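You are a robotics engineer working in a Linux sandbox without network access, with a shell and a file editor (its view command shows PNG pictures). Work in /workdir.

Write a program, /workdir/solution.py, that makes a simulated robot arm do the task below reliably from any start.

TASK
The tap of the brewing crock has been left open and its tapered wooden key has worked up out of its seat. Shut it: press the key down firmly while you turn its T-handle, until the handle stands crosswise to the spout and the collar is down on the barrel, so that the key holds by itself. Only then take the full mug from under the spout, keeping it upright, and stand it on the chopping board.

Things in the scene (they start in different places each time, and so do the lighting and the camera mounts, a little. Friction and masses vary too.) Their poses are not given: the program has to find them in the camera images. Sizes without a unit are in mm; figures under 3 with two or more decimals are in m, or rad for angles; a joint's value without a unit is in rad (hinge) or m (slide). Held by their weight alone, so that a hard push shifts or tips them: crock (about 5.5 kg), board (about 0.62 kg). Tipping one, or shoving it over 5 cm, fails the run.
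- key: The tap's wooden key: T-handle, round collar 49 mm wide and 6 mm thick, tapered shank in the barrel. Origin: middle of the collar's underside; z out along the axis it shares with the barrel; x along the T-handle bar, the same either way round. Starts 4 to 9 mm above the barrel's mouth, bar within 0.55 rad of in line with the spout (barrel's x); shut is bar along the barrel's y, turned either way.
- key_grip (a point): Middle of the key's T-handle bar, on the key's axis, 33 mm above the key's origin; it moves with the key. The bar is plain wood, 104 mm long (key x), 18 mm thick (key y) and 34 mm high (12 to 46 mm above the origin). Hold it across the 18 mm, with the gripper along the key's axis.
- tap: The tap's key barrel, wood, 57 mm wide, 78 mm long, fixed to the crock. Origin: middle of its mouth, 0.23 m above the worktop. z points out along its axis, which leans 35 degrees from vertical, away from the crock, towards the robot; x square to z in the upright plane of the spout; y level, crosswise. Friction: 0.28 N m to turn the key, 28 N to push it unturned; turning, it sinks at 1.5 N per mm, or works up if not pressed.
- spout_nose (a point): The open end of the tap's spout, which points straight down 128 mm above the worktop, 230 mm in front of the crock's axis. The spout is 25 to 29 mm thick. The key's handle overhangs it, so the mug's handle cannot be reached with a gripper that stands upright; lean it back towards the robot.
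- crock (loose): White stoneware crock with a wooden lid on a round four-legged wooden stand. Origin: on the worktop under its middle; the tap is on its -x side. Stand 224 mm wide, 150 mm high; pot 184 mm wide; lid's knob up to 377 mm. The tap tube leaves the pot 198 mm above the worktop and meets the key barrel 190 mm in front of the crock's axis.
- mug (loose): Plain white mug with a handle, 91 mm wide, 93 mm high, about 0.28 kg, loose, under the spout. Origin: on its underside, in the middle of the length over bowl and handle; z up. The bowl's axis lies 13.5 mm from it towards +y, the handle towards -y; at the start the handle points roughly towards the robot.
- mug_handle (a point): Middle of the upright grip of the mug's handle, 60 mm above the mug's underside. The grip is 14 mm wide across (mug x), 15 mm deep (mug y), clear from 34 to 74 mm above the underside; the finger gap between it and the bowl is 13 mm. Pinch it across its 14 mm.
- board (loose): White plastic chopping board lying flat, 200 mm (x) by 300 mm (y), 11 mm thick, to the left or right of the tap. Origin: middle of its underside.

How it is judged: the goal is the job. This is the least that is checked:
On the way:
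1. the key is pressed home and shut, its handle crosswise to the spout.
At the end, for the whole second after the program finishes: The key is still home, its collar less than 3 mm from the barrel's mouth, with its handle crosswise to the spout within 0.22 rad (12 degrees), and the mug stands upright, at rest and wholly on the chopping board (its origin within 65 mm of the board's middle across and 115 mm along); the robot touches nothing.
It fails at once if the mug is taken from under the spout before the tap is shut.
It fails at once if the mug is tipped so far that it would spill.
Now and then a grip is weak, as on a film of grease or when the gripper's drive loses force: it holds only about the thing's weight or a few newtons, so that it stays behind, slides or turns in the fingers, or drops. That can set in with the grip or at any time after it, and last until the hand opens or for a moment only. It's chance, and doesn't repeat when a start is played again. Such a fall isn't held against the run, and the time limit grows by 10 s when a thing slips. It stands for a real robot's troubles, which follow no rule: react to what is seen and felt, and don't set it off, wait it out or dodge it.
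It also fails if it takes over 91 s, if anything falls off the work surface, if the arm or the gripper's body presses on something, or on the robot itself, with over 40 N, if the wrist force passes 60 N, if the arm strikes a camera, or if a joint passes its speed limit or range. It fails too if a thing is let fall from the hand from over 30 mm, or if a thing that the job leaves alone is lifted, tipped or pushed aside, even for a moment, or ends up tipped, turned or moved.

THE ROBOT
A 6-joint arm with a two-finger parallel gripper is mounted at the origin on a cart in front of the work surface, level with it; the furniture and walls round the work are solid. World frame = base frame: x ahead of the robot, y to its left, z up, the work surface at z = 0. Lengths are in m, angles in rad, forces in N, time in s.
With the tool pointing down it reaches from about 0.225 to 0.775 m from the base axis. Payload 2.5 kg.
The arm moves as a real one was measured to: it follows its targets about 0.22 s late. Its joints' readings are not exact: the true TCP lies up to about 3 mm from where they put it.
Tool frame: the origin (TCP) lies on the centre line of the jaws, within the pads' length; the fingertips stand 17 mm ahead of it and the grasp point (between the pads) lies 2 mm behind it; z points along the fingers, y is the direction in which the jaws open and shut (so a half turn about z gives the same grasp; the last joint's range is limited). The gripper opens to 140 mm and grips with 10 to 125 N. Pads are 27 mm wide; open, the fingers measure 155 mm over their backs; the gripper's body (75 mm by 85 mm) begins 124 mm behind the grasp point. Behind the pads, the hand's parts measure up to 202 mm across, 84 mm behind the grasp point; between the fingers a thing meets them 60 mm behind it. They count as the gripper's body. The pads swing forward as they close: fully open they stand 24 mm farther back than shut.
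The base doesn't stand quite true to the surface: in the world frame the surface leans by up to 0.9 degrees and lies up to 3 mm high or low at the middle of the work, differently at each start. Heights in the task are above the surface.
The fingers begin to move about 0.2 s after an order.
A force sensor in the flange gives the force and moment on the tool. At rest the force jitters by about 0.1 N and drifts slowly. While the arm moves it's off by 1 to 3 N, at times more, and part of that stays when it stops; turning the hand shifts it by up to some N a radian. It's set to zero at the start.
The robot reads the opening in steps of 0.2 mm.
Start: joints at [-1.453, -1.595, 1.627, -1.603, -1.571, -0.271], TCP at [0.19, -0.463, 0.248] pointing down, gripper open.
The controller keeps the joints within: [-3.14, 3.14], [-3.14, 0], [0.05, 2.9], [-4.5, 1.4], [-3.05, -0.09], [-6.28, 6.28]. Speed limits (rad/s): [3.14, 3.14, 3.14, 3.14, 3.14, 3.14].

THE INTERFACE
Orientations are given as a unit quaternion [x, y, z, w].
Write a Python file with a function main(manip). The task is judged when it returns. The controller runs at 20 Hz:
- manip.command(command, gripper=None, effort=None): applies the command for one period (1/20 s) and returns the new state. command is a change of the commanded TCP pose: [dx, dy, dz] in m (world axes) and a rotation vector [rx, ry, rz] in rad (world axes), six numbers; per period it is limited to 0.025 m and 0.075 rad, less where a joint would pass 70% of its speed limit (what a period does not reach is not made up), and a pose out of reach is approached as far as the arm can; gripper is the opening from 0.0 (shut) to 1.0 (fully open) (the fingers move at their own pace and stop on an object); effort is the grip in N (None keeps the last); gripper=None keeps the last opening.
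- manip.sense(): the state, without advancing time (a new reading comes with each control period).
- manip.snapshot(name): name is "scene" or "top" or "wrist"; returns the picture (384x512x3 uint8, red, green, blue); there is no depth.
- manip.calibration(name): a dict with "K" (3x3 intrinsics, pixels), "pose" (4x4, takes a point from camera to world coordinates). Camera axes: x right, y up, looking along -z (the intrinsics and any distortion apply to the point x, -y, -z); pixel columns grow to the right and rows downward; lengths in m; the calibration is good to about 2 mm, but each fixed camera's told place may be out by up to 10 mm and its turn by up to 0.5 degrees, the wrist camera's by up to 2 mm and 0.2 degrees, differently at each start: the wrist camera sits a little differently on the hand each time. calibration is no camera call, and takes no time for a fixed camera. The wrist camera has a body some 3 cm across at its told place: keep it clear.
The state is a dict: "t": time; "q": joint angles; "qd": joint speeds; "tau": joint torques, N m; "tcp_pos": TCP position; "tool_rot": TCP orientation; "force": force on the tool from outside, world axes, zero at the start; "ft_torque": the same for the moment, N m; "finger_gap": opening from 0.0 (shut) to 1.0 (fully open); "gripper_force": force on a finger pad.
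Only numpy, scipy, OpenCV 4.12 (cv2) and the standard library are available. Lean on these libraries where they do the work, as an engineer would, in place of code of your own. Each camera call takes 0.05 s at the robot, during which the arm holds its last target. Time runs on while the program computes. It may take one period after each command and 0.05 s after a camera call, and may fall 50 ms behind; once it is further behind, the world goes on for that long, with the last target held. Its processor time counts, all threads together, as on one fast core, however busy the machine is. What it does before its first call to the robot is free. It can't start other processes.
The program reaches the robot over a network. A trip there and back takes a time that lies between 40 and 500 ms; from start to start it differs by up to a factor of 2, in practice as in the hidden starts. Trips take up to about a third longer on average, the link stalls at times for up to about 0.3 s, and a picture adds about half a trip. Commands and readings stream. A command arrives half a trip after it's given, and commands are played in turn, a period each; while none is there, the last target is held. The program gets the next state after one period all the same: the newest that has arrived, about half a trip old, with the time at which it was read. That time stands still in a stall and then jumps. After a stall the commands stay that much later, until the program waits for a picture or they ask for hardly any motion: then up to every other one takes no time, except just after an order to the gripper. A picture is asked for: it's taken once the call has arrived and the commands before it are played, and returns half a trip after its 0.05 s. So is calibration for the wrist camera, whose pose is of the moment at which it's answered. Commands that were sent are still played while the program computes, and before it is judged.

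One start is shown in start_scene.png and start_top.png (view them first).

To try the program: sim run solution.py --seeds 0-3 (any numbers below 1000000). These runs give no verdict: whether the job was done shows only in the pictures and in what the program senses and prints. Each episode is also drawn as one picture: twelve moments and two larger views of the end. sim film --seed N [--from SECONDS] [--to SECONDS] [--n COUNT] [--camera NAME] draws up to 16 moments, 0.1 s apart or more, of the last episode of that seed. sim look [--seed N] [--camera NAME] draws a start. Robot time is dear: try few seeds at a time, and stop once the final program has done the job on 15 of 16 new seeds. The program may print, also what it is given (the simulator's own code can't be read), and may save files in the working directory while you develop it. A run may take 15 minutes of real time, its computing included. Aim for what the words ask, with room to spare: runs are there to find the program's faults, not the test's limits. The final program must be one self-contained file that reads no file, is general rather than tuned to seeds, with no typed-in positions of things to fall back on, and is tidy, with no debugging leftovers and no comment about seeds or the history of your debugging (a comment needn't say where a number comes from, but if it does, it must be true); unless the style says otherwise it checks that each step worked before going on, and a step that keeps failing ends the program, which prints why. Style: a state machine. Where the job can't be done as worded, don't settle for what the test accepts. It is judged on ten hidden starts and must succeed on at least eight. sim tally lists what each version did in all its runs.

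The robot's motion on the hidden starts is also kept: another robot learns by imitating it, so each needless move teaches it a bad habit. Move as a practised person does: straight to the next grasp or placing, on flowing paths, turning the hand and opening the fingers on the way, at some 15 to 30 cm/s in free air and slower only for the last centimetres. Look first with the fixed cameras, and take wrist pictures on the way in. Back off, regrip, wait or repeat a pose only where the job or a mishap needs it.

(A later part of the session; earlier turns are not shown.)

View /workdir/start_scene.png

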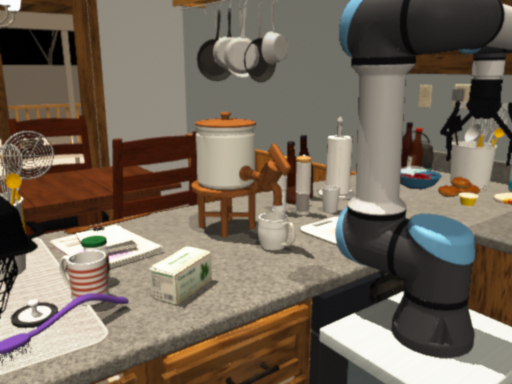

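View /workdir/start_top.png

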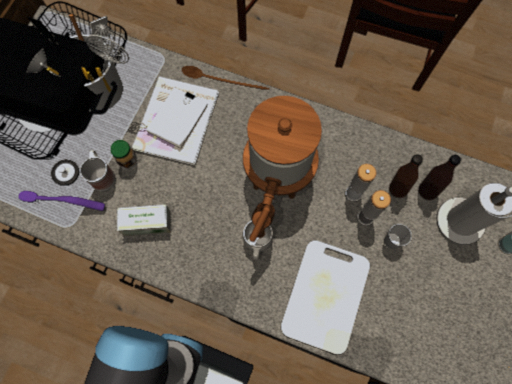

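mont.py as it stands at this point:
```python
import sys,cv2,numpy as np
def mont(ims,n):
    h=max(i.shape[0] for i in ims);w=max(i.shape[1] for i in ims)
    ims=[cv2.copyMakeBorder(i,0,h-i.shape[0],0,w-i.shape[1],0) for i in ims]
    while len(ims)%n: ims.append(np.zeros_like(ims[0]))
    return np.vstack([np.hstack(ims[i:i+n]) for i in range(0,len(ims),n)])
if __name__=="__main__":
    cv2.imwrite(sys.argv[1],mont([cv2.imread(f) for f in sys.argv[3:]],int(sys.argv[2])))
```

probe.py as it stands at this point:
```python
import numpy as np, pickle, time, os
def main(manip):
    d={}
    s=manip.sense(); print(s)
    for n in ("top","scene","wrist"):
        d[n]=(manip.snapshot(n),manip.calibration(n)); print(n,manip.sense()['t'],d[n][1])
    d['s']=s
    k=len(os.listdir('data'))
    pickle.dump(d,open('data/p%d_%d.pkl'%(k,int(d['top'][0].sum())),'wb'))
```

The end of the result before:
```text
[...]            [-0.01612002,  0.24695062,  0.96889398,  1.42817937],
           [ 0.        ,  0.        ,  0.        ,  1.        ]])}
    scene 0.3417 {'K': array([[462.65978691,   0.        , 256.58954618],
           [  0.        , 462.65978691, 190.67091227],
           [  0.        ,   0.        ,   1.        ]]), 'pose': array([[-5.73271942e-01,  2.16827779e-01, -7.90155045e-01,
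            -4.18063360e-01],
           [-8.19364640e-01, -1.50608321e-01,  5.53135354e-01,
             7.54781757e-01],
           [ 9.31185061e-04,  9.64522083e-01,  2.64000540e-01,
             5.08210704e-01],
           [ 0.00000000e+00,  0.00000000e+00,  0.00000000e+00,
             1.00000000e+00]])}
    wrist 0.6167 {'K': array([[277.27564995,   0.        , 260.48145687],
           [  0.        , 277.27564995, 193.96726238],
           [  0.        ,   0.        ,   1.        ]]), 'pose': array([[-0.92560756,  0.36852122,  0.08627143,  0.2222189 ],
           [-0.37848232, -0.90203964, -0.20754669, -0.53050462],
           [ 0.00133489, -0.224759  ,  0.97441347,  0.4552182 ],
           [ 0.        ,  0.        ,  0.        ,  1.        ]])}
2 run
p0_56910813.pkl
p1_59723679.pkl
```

```bash
cd /workdir; cat > t1.py <<'E'
import pickle,glob,cv2,numpy as np
from mont import mont
ims=[]
for f in sorted(glob.glob('data/p*')):
    d=pickle.load(open(f,'rb'))
    im,c=d['top']
    # ortho at z=0
    def proj(P,c):
        q=(P-c['pose'][:3,3])@c['pose'][:3,:3]; K=c['K']
        return np.stack([K[0,2]+K[0,0]*q[...,0]/-q[...,2],K[1,2]+K[1,1]*q[...,1]/q[...,2]],-1)
    X,Y=np.meshgrid(np.arange(1.0,0.2,-.001),np.arange(.5,-.5,-.001),indexing='ij')
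    uv=proj(np.stack([X,Y,0*X],-1),c).astype(np.float32)
    o=cv2.remap(im[...,::-1],uv[...,0],uv[...,1],cv2.INTER_CUBIC)
    for k in range(0,1000,100): o[:,k]=(0,255,0); 
    for k in range(0,800,100): o[k]=(0,255,0)
    ims.append(o)
    ims.append(cv2.resize(d['scene'][0][100:270,170:340,::-1],(800,800),interpolation=cv2.INTER_CUBIC))
cv2.imwrite('m.png',mont(ims,2))
E
python3 t1.py
```

View /workdir/m.png

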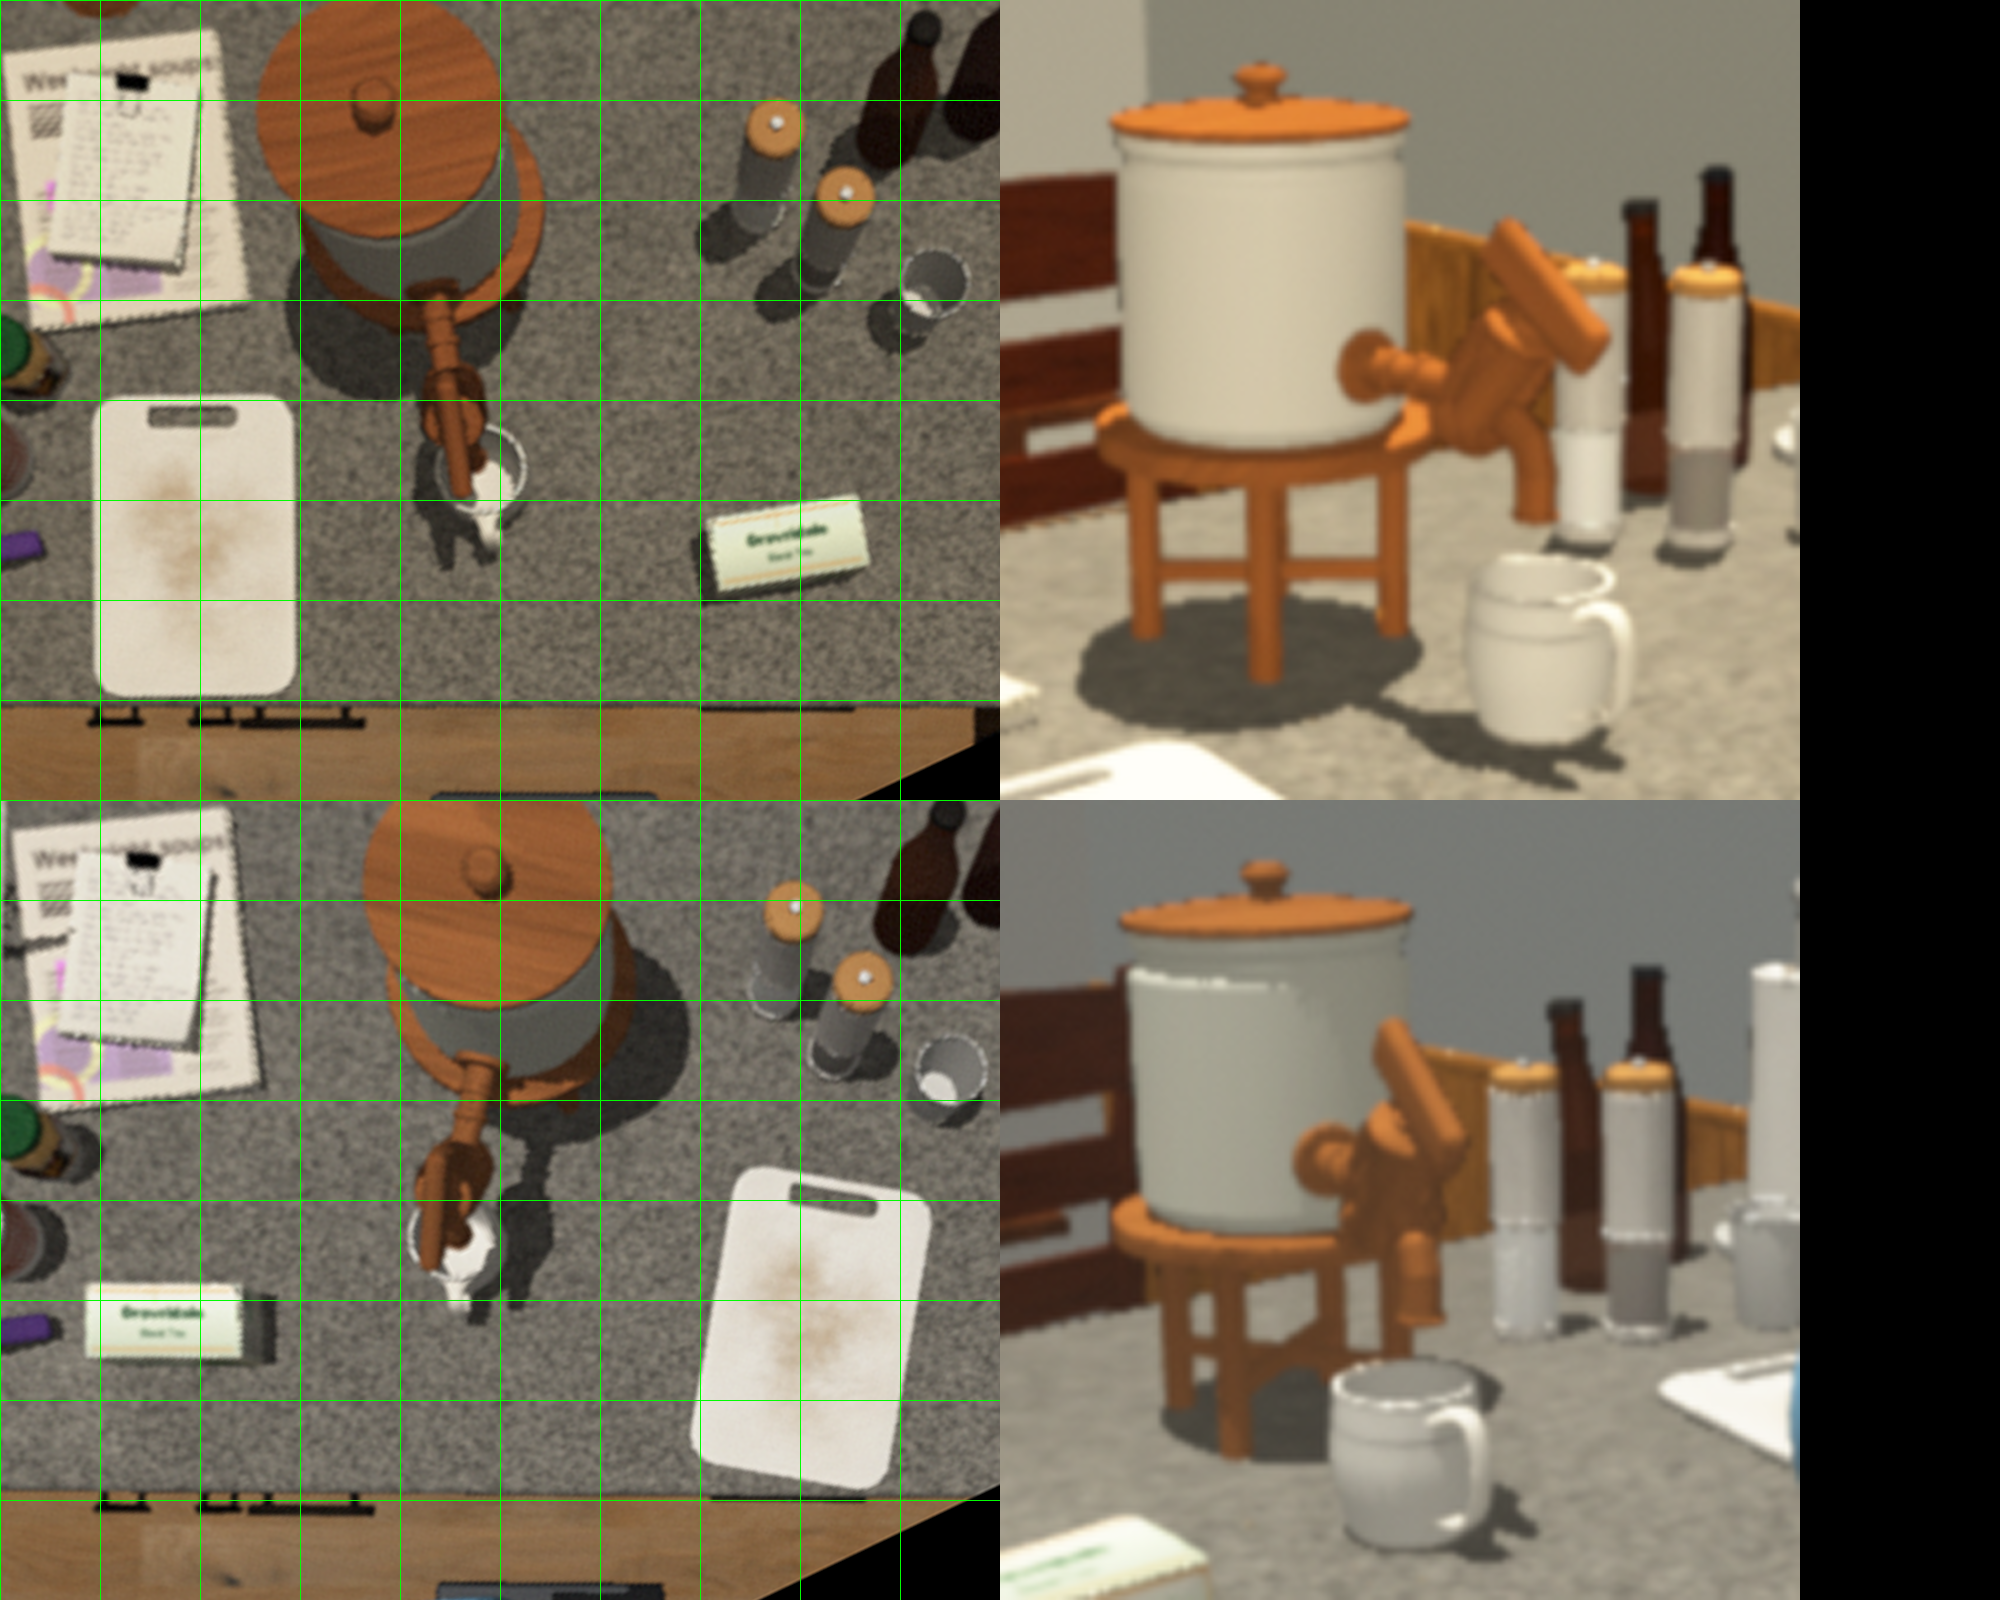

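```bash
cd /workdir; cat > base.py <<'E'
import numpy as np, cv2
from scipy.spatial.transform import Rotation as Rot
DT=0.05
LEAN=np.radians(35)
def rz(a): return Rot.from_rotvec([0,0,a]).as_matrix()
def ry(a): return Rot.from_rotvec([0,a,0]).as_matrix()
class View:
    def __init__(s,image,K,pose):
        s.image,s.K,s.R,s.p=image,np.asarray(K),pose[:3,:3],pose[:3,3]
    def project(s,P):
        q=(P-s.p)@s.R;K=s.K
        return np.stack([K[0,2]-K[0,0]*q[...,0]/q[...,2],K[1,2]+K[1,1]*q[...,1]/q[...,2]],-1)
    def plan(s,img,z,xs,ys):
        X,Y=np.meshgrid(xs,ys,indexing='ij')
        uv=s.project(np.stack([X,Y,np.full_like(X,z)],-1)).astype(np.float32)
        return cv2.remap(img,uv[...,0],uv[...,1],cv2.INTER_LINEAR)
def coarse(top):
    im=top.image.astype(np.float32)
    xs,ys=np.arange(.3,1.1,.004),np.arange(-.5,.5,.004)
    g=np.median(top.plan(im,0,xs[:150],ys).reshape(-1,3),0)
    im=im*(g.mean()/g)
    wood=((im[...,0]>1.35*im[...,1])&(im[...,0]>1.8*im[...,2])).astype(np.float32)
    m=top.plan(wood,.345,xs,ys)
    r=np.hypot(*np.mgrid[-30:31,-30:31])*.004
    k=(r<.092)/(r<.092).sum()-.7*(r>.1)*(r<.12)/((r>.1)*(r<.12)).sum()
    sc=cv2.filter2D(m,-1,k.astype(np.float32))
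    i,j=np.unravel_index(sc.argmax(),sc.shape)
    c=np.array([xs[i],ys[j],0])
    yaws=np.arange(-1.2,1.2,.01)
    pts=np.array([[-r,y,z] for r,z in((.13,.198),(.15,.198),(.17,.198),(.19,.198),(.2,.215),(.212,.23),(.23,.255)) for y in np.linspace(-.025,.025,11)])
    s=[]
    for a in yaws:
        uv=np.rint(top.project(c+pts@rz(a).T)).astype(int); s.append(wood[uv[:,1],uv[:,0]].mean())
    s=np.convolve(s,np.ones(9)/9,'same')
    return c,yaws[s.argmax()],sc.max(),s.max()
DOWN=np.diag([1.,-1,-1])
E
cat > probe_tail.py <<'E'
import pickle
def main(manip):
    D={'w':[]}
    for n in ("top","scene"):
        D[n]=(manip.snapshot(n),manip.calibration(n))
    D['w0']=(manip.snapshot('wrist'),manip.calibration('wrist'),manip.sense())
    top=View(D['top'][0],**D['top'][1])
    c,yaw,a,b=coarse(top); print(c,yaw,a,b)
    s=manip.sense(); st=dict(p=s['tcp_pos'].copy(),R=Rot.from_quat(s['tool_rot']))
    log=[]
    def go(p,R,T,g=None):
        p0,R0=st['p'],st['R']; rv=(Rot.from_matrix(R)*R0.inv()).as_rotvec(); n=int(T/DT); u0=0
        for k in range(1,n+1):
            t=k/n;u=t**3*(10-15*t+6*t*t)
            s=manip.command(np.r_[(p-p0)*(u-u0),rv*(u-u0)],g);u0=u; log.append((p0+(p-p0)*u,s))
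        st['p'],st['R']=p,Rot.from_matrix(R)
    def look():
        for _ in range(6): log.append((st['p'],manip.command(np.zeros(6))))
        im=manip.snapshot('wrist'); s=manip.sense(); D['w'].append((im,manip.calibration('wrist'),s))
        print(s['t'],s['tcp_pos']-st['p'],s['q'],s['force'])
    Rk=rz(yaw)@ry(-LEAN)@DOWN
    grip=c+rz(yaw)@np.array([-.2124,0,.23])-Rk[:,2]*.04
    go(grip-.12*Rk[:,2],Rk,2.8,.45);look()
    go(grip-.06*Rk[:,2],Rk,.7);look()
    Rm=rz(yaw)@ry(-np.radians(27))@DOWN
    h=c+rz(yaw)@np.array([-.3,0,.06])
    go(h-.17*Rm[:,2]-.03*Rm[:,0],Rm,1.3);look()
    go(h-.09*Rm[:,2]-.02*Rm[:,0],Rm,.8);look()
    D['log']=log
    pickle.dump(D,open('data/w_%d.pkl'%int(D['top'][0].sum()),'wb'))
E
cat base.py probe_tail.py > probe.py
python3 -c "
from base import *
import pickle,glob
for f in glob.glob('data/p*'):
    d=pickle.load(open(f,'rb')); print(coarse(View(d['top'][0],**d['top'][1])))
" && sim run probe.py --seeds 0-2
```

```text
(array([ 0.768, -0.028,  0.   ]), np.float64(-0.2299999999999991), np.float32(0.9662699), np.float64(0.7344877388742234))
(array([0.744, 0.056, 0.   ]), np.float64(0.2000000000000013), np.float32(0.9485359), np.float64(0.7316017415788438))
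seed 0: ran (10.49 s)
  peaks (forces smoothed over 0.04 s; joint_speed as a share of its limit): {'wrist_N': 0.74, 'joint_speed': 0.36}
  printed:
    [ 0.768 -0.028  0.   ] -0.2299999999999991 0.9662699 0.7344877388742234
    4.15 [-7.73506000e-05 -1.20674773e-04 -2.73120174e-05] [-0.1785   -2.067828  1.97856  -2.091624 -1.60038   0.042408] [-7.17084488 -2.53465867 -4.47732263]
    5.4833 [-2.79088701e-04  6.49159075e-05  3.95441754e-04] [-0.183912 -1.98144   2.057796 -2.257452 -1.597224  0.037764] [-6.69833011 -2.79311526 -4.39836281]
    7.4833 [ 2.62654319e-04 -6.10730208e-05  2.16404838e-04] [-0.163164 -2.248344  2.376732 -2.169756 -1.601136  0.059556] [-6.51536601 -2.92496501 -3.85241406]
    8.9833 [-2.06972809e-04  4.22253467e-05  2.91322321e-04] [-0.1749   -2.033076  2.470536 -2.478768 -1.595808  0.049116] [-7.69389655 -2.82602608 -3.14373827]
seed 1: ran (9.83 s)
  peaks (forces smoothed over 0.04 s; joint_speed as a share of its limit): {'wrist_N': 0.7, 'joint_speed': 0.28}
  printed:
    [0.744 0.056 0.   ] 0.2000000000000013 0.9485359 0.7316017415788438
    3.875 [-7.38165554e-05 -1.33325672e-04 -3.57381299e-05] [-0.687252 -2.188968  1.985988 -1.784136 -1.110132 -0.787848] [-1.89280084  7.90450667  1.87973714]
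    5.1083 [-3.15727828e-04 -6.97640821e-05  4.22959131e-04] [-0.584628 -2.103312  2.086536 -2.0139   -1.153512 -0.68562 ] [-1.71744611  7.16270928  3.15751139]
    7.0 [2.55761210e-04 2.14375419e-05 2.40471590e-04] [-0.9513   -2.448288  2.360568 -1.687896 -1.143048 -1.106604] [0.01211255 7.88509923 2.50815403]
    8.4 [-2.71686477e-04 -6.37017007e-05  3.72724413e-04] [-0.743292 -2.234424  2.502156 -2.129016 -1.194468 -0.887652] [-0.86950902  7.39975433  2.68308131]
seed 2: ran (10.32 s)
  peaks (forces smoothed over 0.04 s; joint_speed as a share of its limit): {'wrist_N': 0.74, 'joint_speed': 0.34}
  printed:
    [ 0.744 -0.02   0.   ] -0.18999999999999906 0.9625248 0.7272727357016668
    4.1 [-7.53318026e-05 -1.42206195e-04 -4.43323482e-05] [-0.245412 -2.15538   2.016924 -2.042292 -1.539108 -0.045156] [-0.68618506  1.53563778  0.97247414]
    5.4083 [-2.36830624e-04  3.92007770e-05  3.20265418e-04] [-0.237948 -2.068464  2.103528 -2.216076 -1.543308 -0.039276] [-1.42452475  2.50663263  1.53224152]
    7.375 [ 2.38435356e-04 -4.64498221e-05  2.17432854e-04] [-0.263916 -2.381868  2.41188  -2.071212 -1.537248 -0.06588 ] [-0.9089447   2.44474733  0.88153145]
    8.8583 [-2.22728765e-04  3.81404017e-05  3.16122025e-04] [-0.248784 -2.159508  2.522244 -2.403948 -1.544124 -0.052392] [-0.5704089   1.77578247  0.9020545 ]
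seed 0 drawn, picture: /workdir/pics/film_5_0.png
seed 1 drawn, picture: /workdir/pics/film_5_1.png
seed 2 drawn, picture: /workdir/pics/film_5_2.png
3 run
```

```bash
cd /workdir; cat > t2.py <<'E'
import pickle,glob,cv2,numpy as np,os
from mont import mont
ims=[]
for f in sorted(glob.glob('data/w_*'),key=os.path.getmtime):
    d=pickle.load(open(f,'rb'))
    ims+=[w[0][...,::-1] for w in d['w']]
cv2.imwrite('m.png',mont(ims,4))
E
python3 t2.py
```

View /workdir/m.png

View /workdir/pics/film_5_1.png

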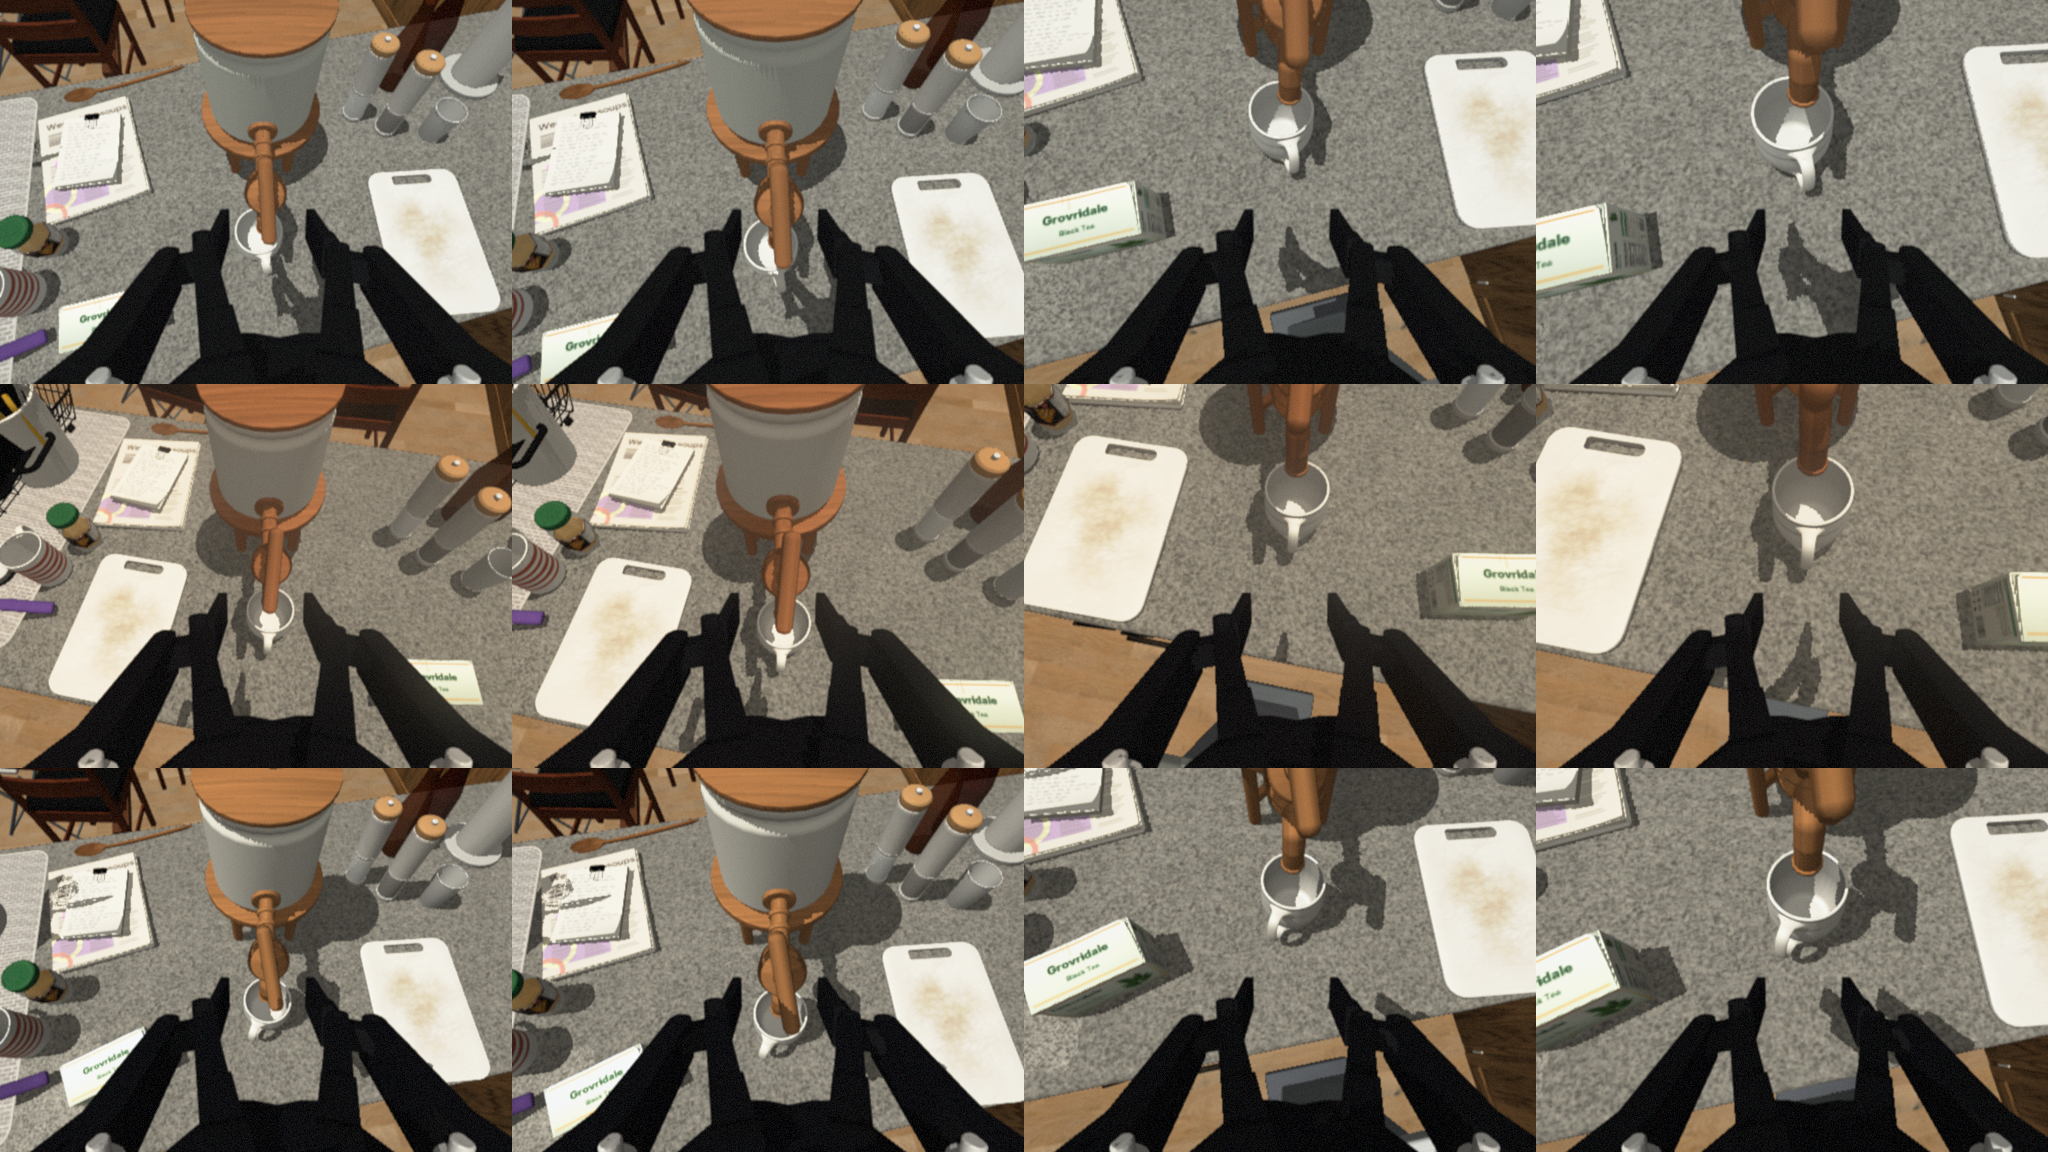

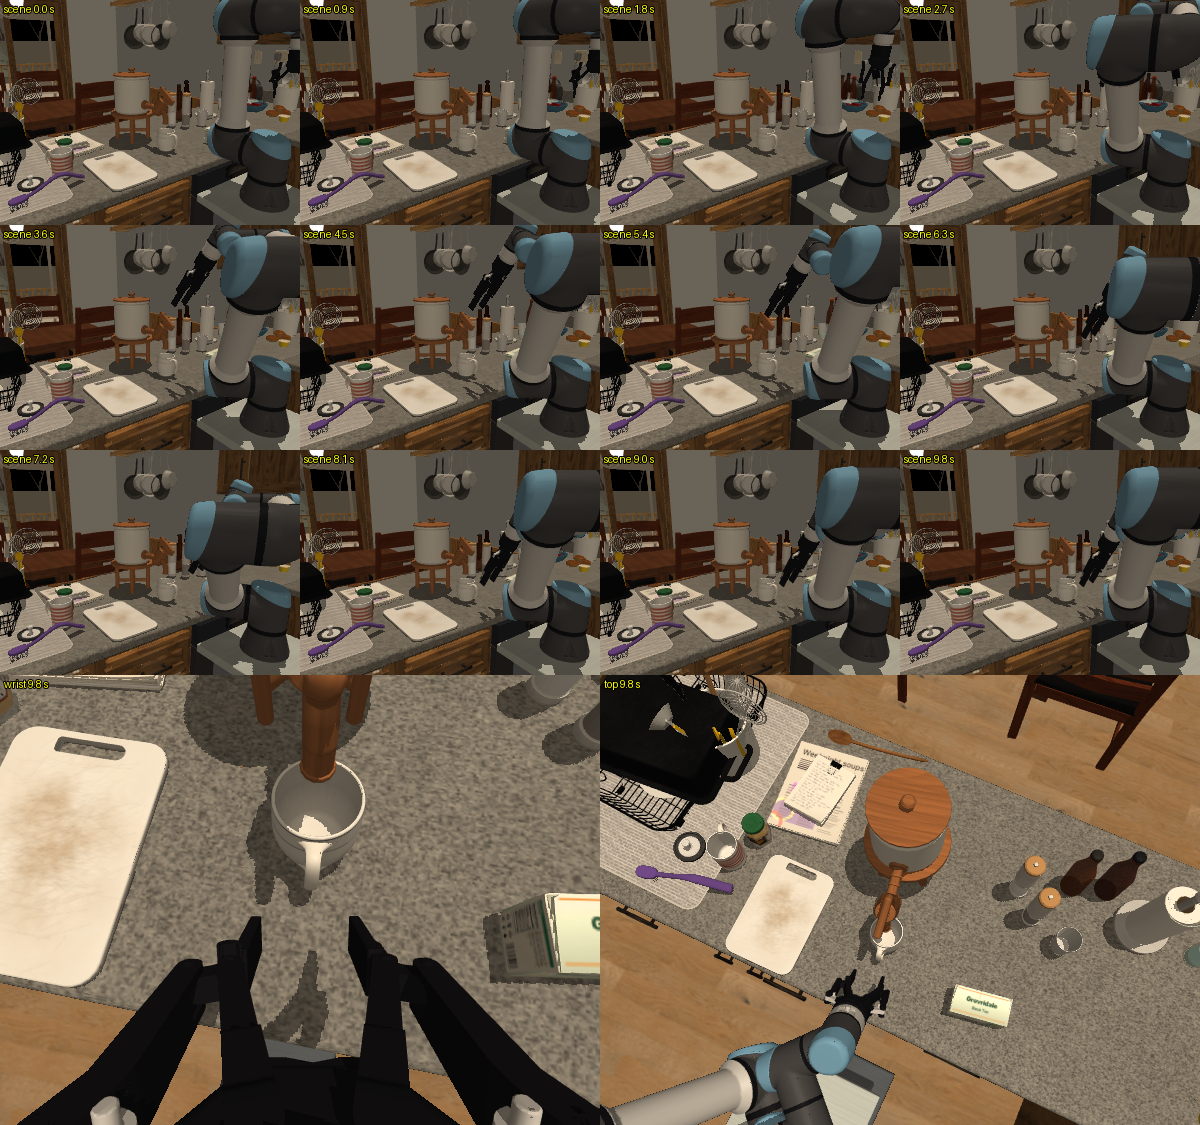

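```bash
cd /workdir; cat > t3.py <<'E'
import pickle,glob,cv2,numpy as np,os
from mont import mont
from base import *
np.set_printoptions(precision=3,suppress=True,linewidth=150)
ims=[]
for f in sorted(glob.glob('data/w_*'),key=os.path.getmtime):
    d=pickle.load(open(f,'rb'))
    z=lambda im,x,y,n:cv2.resize(im[y:y+n,x:x+n,::-1],(660,660),interpolation=cv2.INTER_CUBIC)
    ims+=[z(d['w'][1][0],175,110,180),z(d['w'][3][0],195,50,160),z(d['scene'][0],210,120,150)]
    L=d['log']; R=Rot.from_quat([s['tool_rot'] for _,s in L]).as_matrix(); F=np.array([s['force'] for _,s in L]); M=np.array([s['ft_torque'] for _,s in L])
    A=(R-R[0]).reshape(-1,3); b=np.linalg.lstsq(A,F.ravel(),rcond=None)[0]
    print('b',b,'res',(F.ravel()-A@b).reshape(-1,3).std(0))
    Ft=np.einsum('nji,nj->ni',R,F); Mt=np.einsum('nji,nj->ni',R,M)
    for k in range(0,len(L),7): print(k,'%.2f'%L[k][1]['t'],F[k],Ft[k],Mt[k],(L[k][0]-L[k][1]['tcp_pos'])*1e3,'%.3f'%L[k][1]['finger_gap'])
cv2.imwrite('m.png',mont(ims,3))
E
python3 t3.py
```

View /workdir/m.png

```text
b [-7.928 -5.034  0.361] res [0.537 0.469 0.526]
0 0.87 [ 0.014 -0.034 -0.197] [ 0.037 -0.     0.197] [ 0.007 -0.004 -0.007] [0.017 0.029 0.007] 1.000
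7 1.23 [ 0.302 -0.396 -0.246] [ 0.481 -0.129  0.247] [-0.016  0.039  0.001] [ 6.712 11.995  2.696] 0.900
14 1.57 [-1.068 -0.328 -0.366] [-0.135  1.113  0.355] [-0.092  0.016 -0.006] [28.785 51.497 11.547] 0.449
21 1.93 [-0.799 -0.373 -0.24 ] [-0.081  0.887  0.205] [-0.181 -0.131 -0.   ] [51.937 93.805 20.502] 0.449
28 2.28 [-1.931  0.918 -1.046] [-2.086  0.975  0.604] [-0.211 -0.425 -0.016] [ 64.54  118.844  25.58 ] 0.449
35 2.62 [-4.413 -0.623 -2.532] [-3.638  3.409  1.191] [-0.238 -0.76  -0.038] [ 64.17  121.003  26.468] 0.449
42 2.98 [-5.292 -1.341 -3.472] [-5.197  3.701  1.071] [-0.181 -1.069 -0.042] [45.505 86.861 19.351] 0.449
49 3.33 [-6.003 -2.381 -4.581] [-6.632  4.173  1.14 ] [-0.113 -1.265 -0.052] [20.904 39.739  8.796] 0.449
56 3.68 [-6.56  -2.436 -4.482] [-7.3    3.95   0.397] [-0.093 -1.344 -0.06 ] [3.51  6.645 1.503] 0.449
63 4.42 [-6.847 -2.732 -4.625] [-7.603  4.221  0.322] [-0.142 -1.371 -0.066] [ 2.831 -0.646 -4.142] 0.449
70 4.78 [-7.658 -2.988 -4.018] [-7.854  4.655 -0.601] [-0.138 -1.368 -0.073] [ 25.512  -6.009 -37.953] 0.449
77 5.13 [-7.062 -3.2   -5.482] [-8.179  4.726  0.971] [-0.139 -1.353 -0.062] [ 5.256 -1.224 -7.802] 0.449
84 5.88 [-6.654 -2.964 -4.331] [-7.238  4.403  0.22 ] [-0.141 -1.357 -0.057] [-6.79   1.594 -5.95 ] 0.449
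91 6.23 [-6.483 -3.473 -3.89 ] [-6.752  4.86   0.087] [-0.147 -1.25  -0.052] [-46.595  10.925 -40.702] 0.449
98 6.58 [-7.121 -3.186 -3.976] [-7.37   4.726  0.128] [-0.137 -1.236 -0.055] [-59.441  13.878 -52.198] 0.449
105 6.93 [-7.245 -2.528 -3.508] [-7.367  4.112  0.02 ] [-0.149 -1.238 -0.058] [-20.742   4.782 -18.436] 0.449
112 7.66 [-6.457 -2.578 -3.761] [-6.785  3.982  0.764] [-0.153 -1.108 -0.055] [ 0.043 -0.01  -0.2  ] 0.449
119 8.03 [-7.376 -2.526 -3.213] [-7.344  4.141 -0.14 ] [-0.131 -1.14  -0.064] [ 20.561  -4.837 -31.487] 0.449
126 8.38 [-7.843 -3.273 -3.808] [-7.868  4.974  0.262] [-0.144 -1.131 -0.061] [ 20.165  -4.805 -31.929] 0.449
133 8.72 [-6.845 -2.595 -3.471] [-6.987  4.088  0.34 ] [-0.135 -1.122 -0.054] [ 1.93  -0.44  -2.887] 0.449
b [ 6.361 -1.667 -4.561] res [0.467 0.446 0.599]
0 0.66 [ 0.14  -0.063 -0.165] [ 0.111 -0.105  0.165] [-0.001  0.001 -0.004] [0.021 0.029 0.007] 1.000
7 1.02 [-0.101 -0.264 -0.005] [0.205 0.194 0.005] [-0.014  0.023 -0.002] [ 5.892 10.536  2.612] 0.826
14 1.37 [ 0.108 -0.008  0.828] [ 0.067 -0.107 -0.826] [-0.072  0.024 -0.   ] [24.138 43.252 10.666] 0.449
21 1.72 [-0.31   0.313  0.127] [-0.42   0.078 -0.165] [-0.157 -0.107 -0.014] [43.564 78.622 18.958] 0.449
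28 2.07 [0.178 2.399 0.891] [-1.284 -2.    -0.967] [-0.202 -0.361 -0.022] [53.737 98.4   23.445] 0.449
35 2.42 [0.357 3.316 2.907] [-0.017 -3.492 -2.717] [-0.177 -0.629 -0.058] [50.322 94.443 22.67 ] 0.449
42 2.77 [-1.331  6.361  3.106] [-0.476 -6.411 -3.249] [-0.067 -0.851 -0.09 ] [35.535 67.909 16.481] 0.449
49 3.11 [-0.778  6.503  2.035] [ 0.9   -6.603 -1.62 ] [ 0.032 -0.964 -0.103] [16.495 31.461  7.651] 0.449
56 3.46 [-1.779  6.97   3.111] [ 1.38  -7.192 -2.793] [ 0.054 -1.022 -0.126] [2.497 4.711 1.167] 0.449
63 4.11 [-1.625  7.69   1.968] [ 1.075 -7.859 -1.649] [ 0.039 -1.068 -0.128] [ 2.853  0.59  -4.136] 0.449
70 4.47 [-2.354  7.308  3.14 ] [ 1.103 -7.628 -3.067] [ 0.032 -1.054 -0.126] [ 22.737   4.985 -33.659] 0.449
77 4.80 [-1.144  7.74   2.768] [ 1.927 -7.814 -2.026] [ 0.029 -1.054 -0.13 ] [ 4.277  1.108 -6.204] 0.449
84 5.45 [-1.919  7.311  3.316] [ 1.551 -7.547 -2.962] [ 0.027 -1.032 -0.129] [-6.797 -1.348 -5.944] 0.449
91 5.80 [-0.694  7.362  2.839] [ 2.245 -7.352 -1.909] [ 0.03  -0.953 -0.12 ] [-43.425  -8.688 -37.772] 0.449
98 6.14 [-0.874  8.077  2.807] [ 2.097 -8.086 -2.024] [ 0.038 -0.952 -0.123] [-52.223  -9.771 -46.087] 0.449
105 6.50 [-0.772  6.953  1.926] [ 1.454 -6.966 -1.417] [ 0.032 -0.938 -0.124] [-15.179  -2.43  -13.808] 0.449
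112 7.15 [-0.109  7.603  2.622] [ 2.442 -7.473 -1.699] [ 0.032 -0.841 -0.128] [ 0.034  0.012 -0.21 ] 0.449
119 7.48 [-1.32   7.739  3.156] [ 1.65  -7.846 -2.704] [ 0.039 -0.861 -0.133] [ 20.545   4.317 -31.072] 0.449
126 7.84 [-1.319  8.462  2.585] [ 1.521 -8.555 -2.129] [ 0.031 -0.841 -0.143] [ 18.625   5.161 -28.828] 0.449
133 8.20 [-0.526  8.114  2.092] [ 1.926 -8.057 -1.363] [ 0.03  -0.834 -0.125] [ 1.512  0.45  -2.212] 0.449
b [ 1.596 -1.409 -0.769] res [0.547 0.512 0.634]
0 0.87 [ 0.024 -0.188  0.02 ] [ 0.183  0.049 -0.02 ] [ 0.    -0.003 -0.003] [0.015 0.029 0.007] 1.000
7 1.21 [-0.5   -0.379 -0.066] [0.16  0.607 0.066] [-0.027  0.022 -0.   ] [ 6.037 11.807  2.683] 0.870
14 1.56 [-0.311 -0.483 -0.747] [0.303 0.487 0.748] [-0.064  0.025 -0.011] [25.343 49.656 11.221] 0.449
21 1.91 [-0.938 -1.081  1.254] [ 0.572  1.305 -1.261] [-0.132 -0.103 -0.017] [46.157 91.264 20.055] 0.449
28 2.26 [0.006 0.266 0.565] [-0.09  -0.214 -0.58 ] [-0.1   -0.389 -0.001] [ 57.236 115.259  24.89 ] 0.449
35 2.62 [-0.319  1.371  0.878] [-0.74  -0.977 -1.118] [-0.134 -0.654  0.007] [ 53.663 111.303  24.415] 0.449
42 2.96 [-0.86   1.326  0.863] [-0.812 -0.901 -1.33 ] [-0.055 -0.871  0.003] [39.765 83.605 18.752] 0.449
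49 3.32 [-0.217  1.535  1.011] [ 0.008 -1.444 -1.158] [ 0.022 -1.016 -0.003] [17.773 37.224  8.355] 0.449
56 3.66 [-1.233  1.868  0.303] [-1.133 -1.585 -1.143] [ 0.022 -1.082  0.01 ] [3.    6.221 1.438] 0.449
63 4.37 [-0.638  1.516  1.153] [-0.087 -1.368 -1.468] [-0.034 -1.106  0.005] [ 2.858 -0.535 -4.13 ] 0.449
70 4.71 [-1.064  1.653  2.204] [ 0.155 -1.422 -2.584] [-0.026 -1.119 -0.006] [ 24.801  -4.772 -36.664] 0.449
77 5.05 [-1.239  1.984  0.382] [-1.085 -1.715 -1.225] [-0.025 -1.108  0.001] [ 4.967 -0.919 -7.315] 0.449
84 5.78 [-1.393  2.076  1.421] [-0.627 -1.775 -2.174] [-0.036 -1.1    0.005] [-6.845  1.315 -5.946] 0.449
91 6.12 [-0.087  1.752  1.691] [ 0.612 -1.704 -1.63 ] [-0.031 -1.001 -0.002] [-46.446   8.961 -40.249] 0.449
98 6.47 [-0.117  2.768  1.325] [ 0.15  -2.696 -1.463] [-0.03  -0.989  0.009] [-58.567  11.334 -51.204] 0.449
105 6.83 [-0.435  1.982  0.885] [-0.29  -1.864 -1.159] [-0.025 -0.992  0.007] [-18.299   3.561 -16.332] 0.449
112 7.54 [-0.847  2.346  0.716] [-0.811 -2.144 -1.217] [-0.027 -0.874  0.009] [ 0.044 -0.011 -0.2  ] 0.449
119 7.90 [-1.869  1.68   1.167] [-1.387 -1.297 -2.018] [-0.038 -0.886  0.011] [ 20.543  -3.954 -31.208] 0.449
126 8.24 [-1.102  2.521  0.702] [-1.069 -2.268 -1.333] [-0.032 -0.869  0.009] [ 21.563  -4.07  -33.866] 0.449
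133 8.61 [-0.505  1.62   0.198] [-0.625 -1.495 -0.54 ] [-0.029 -0.87  -0.001] [ 1.913 -0.335 -2.898] 0.449
```

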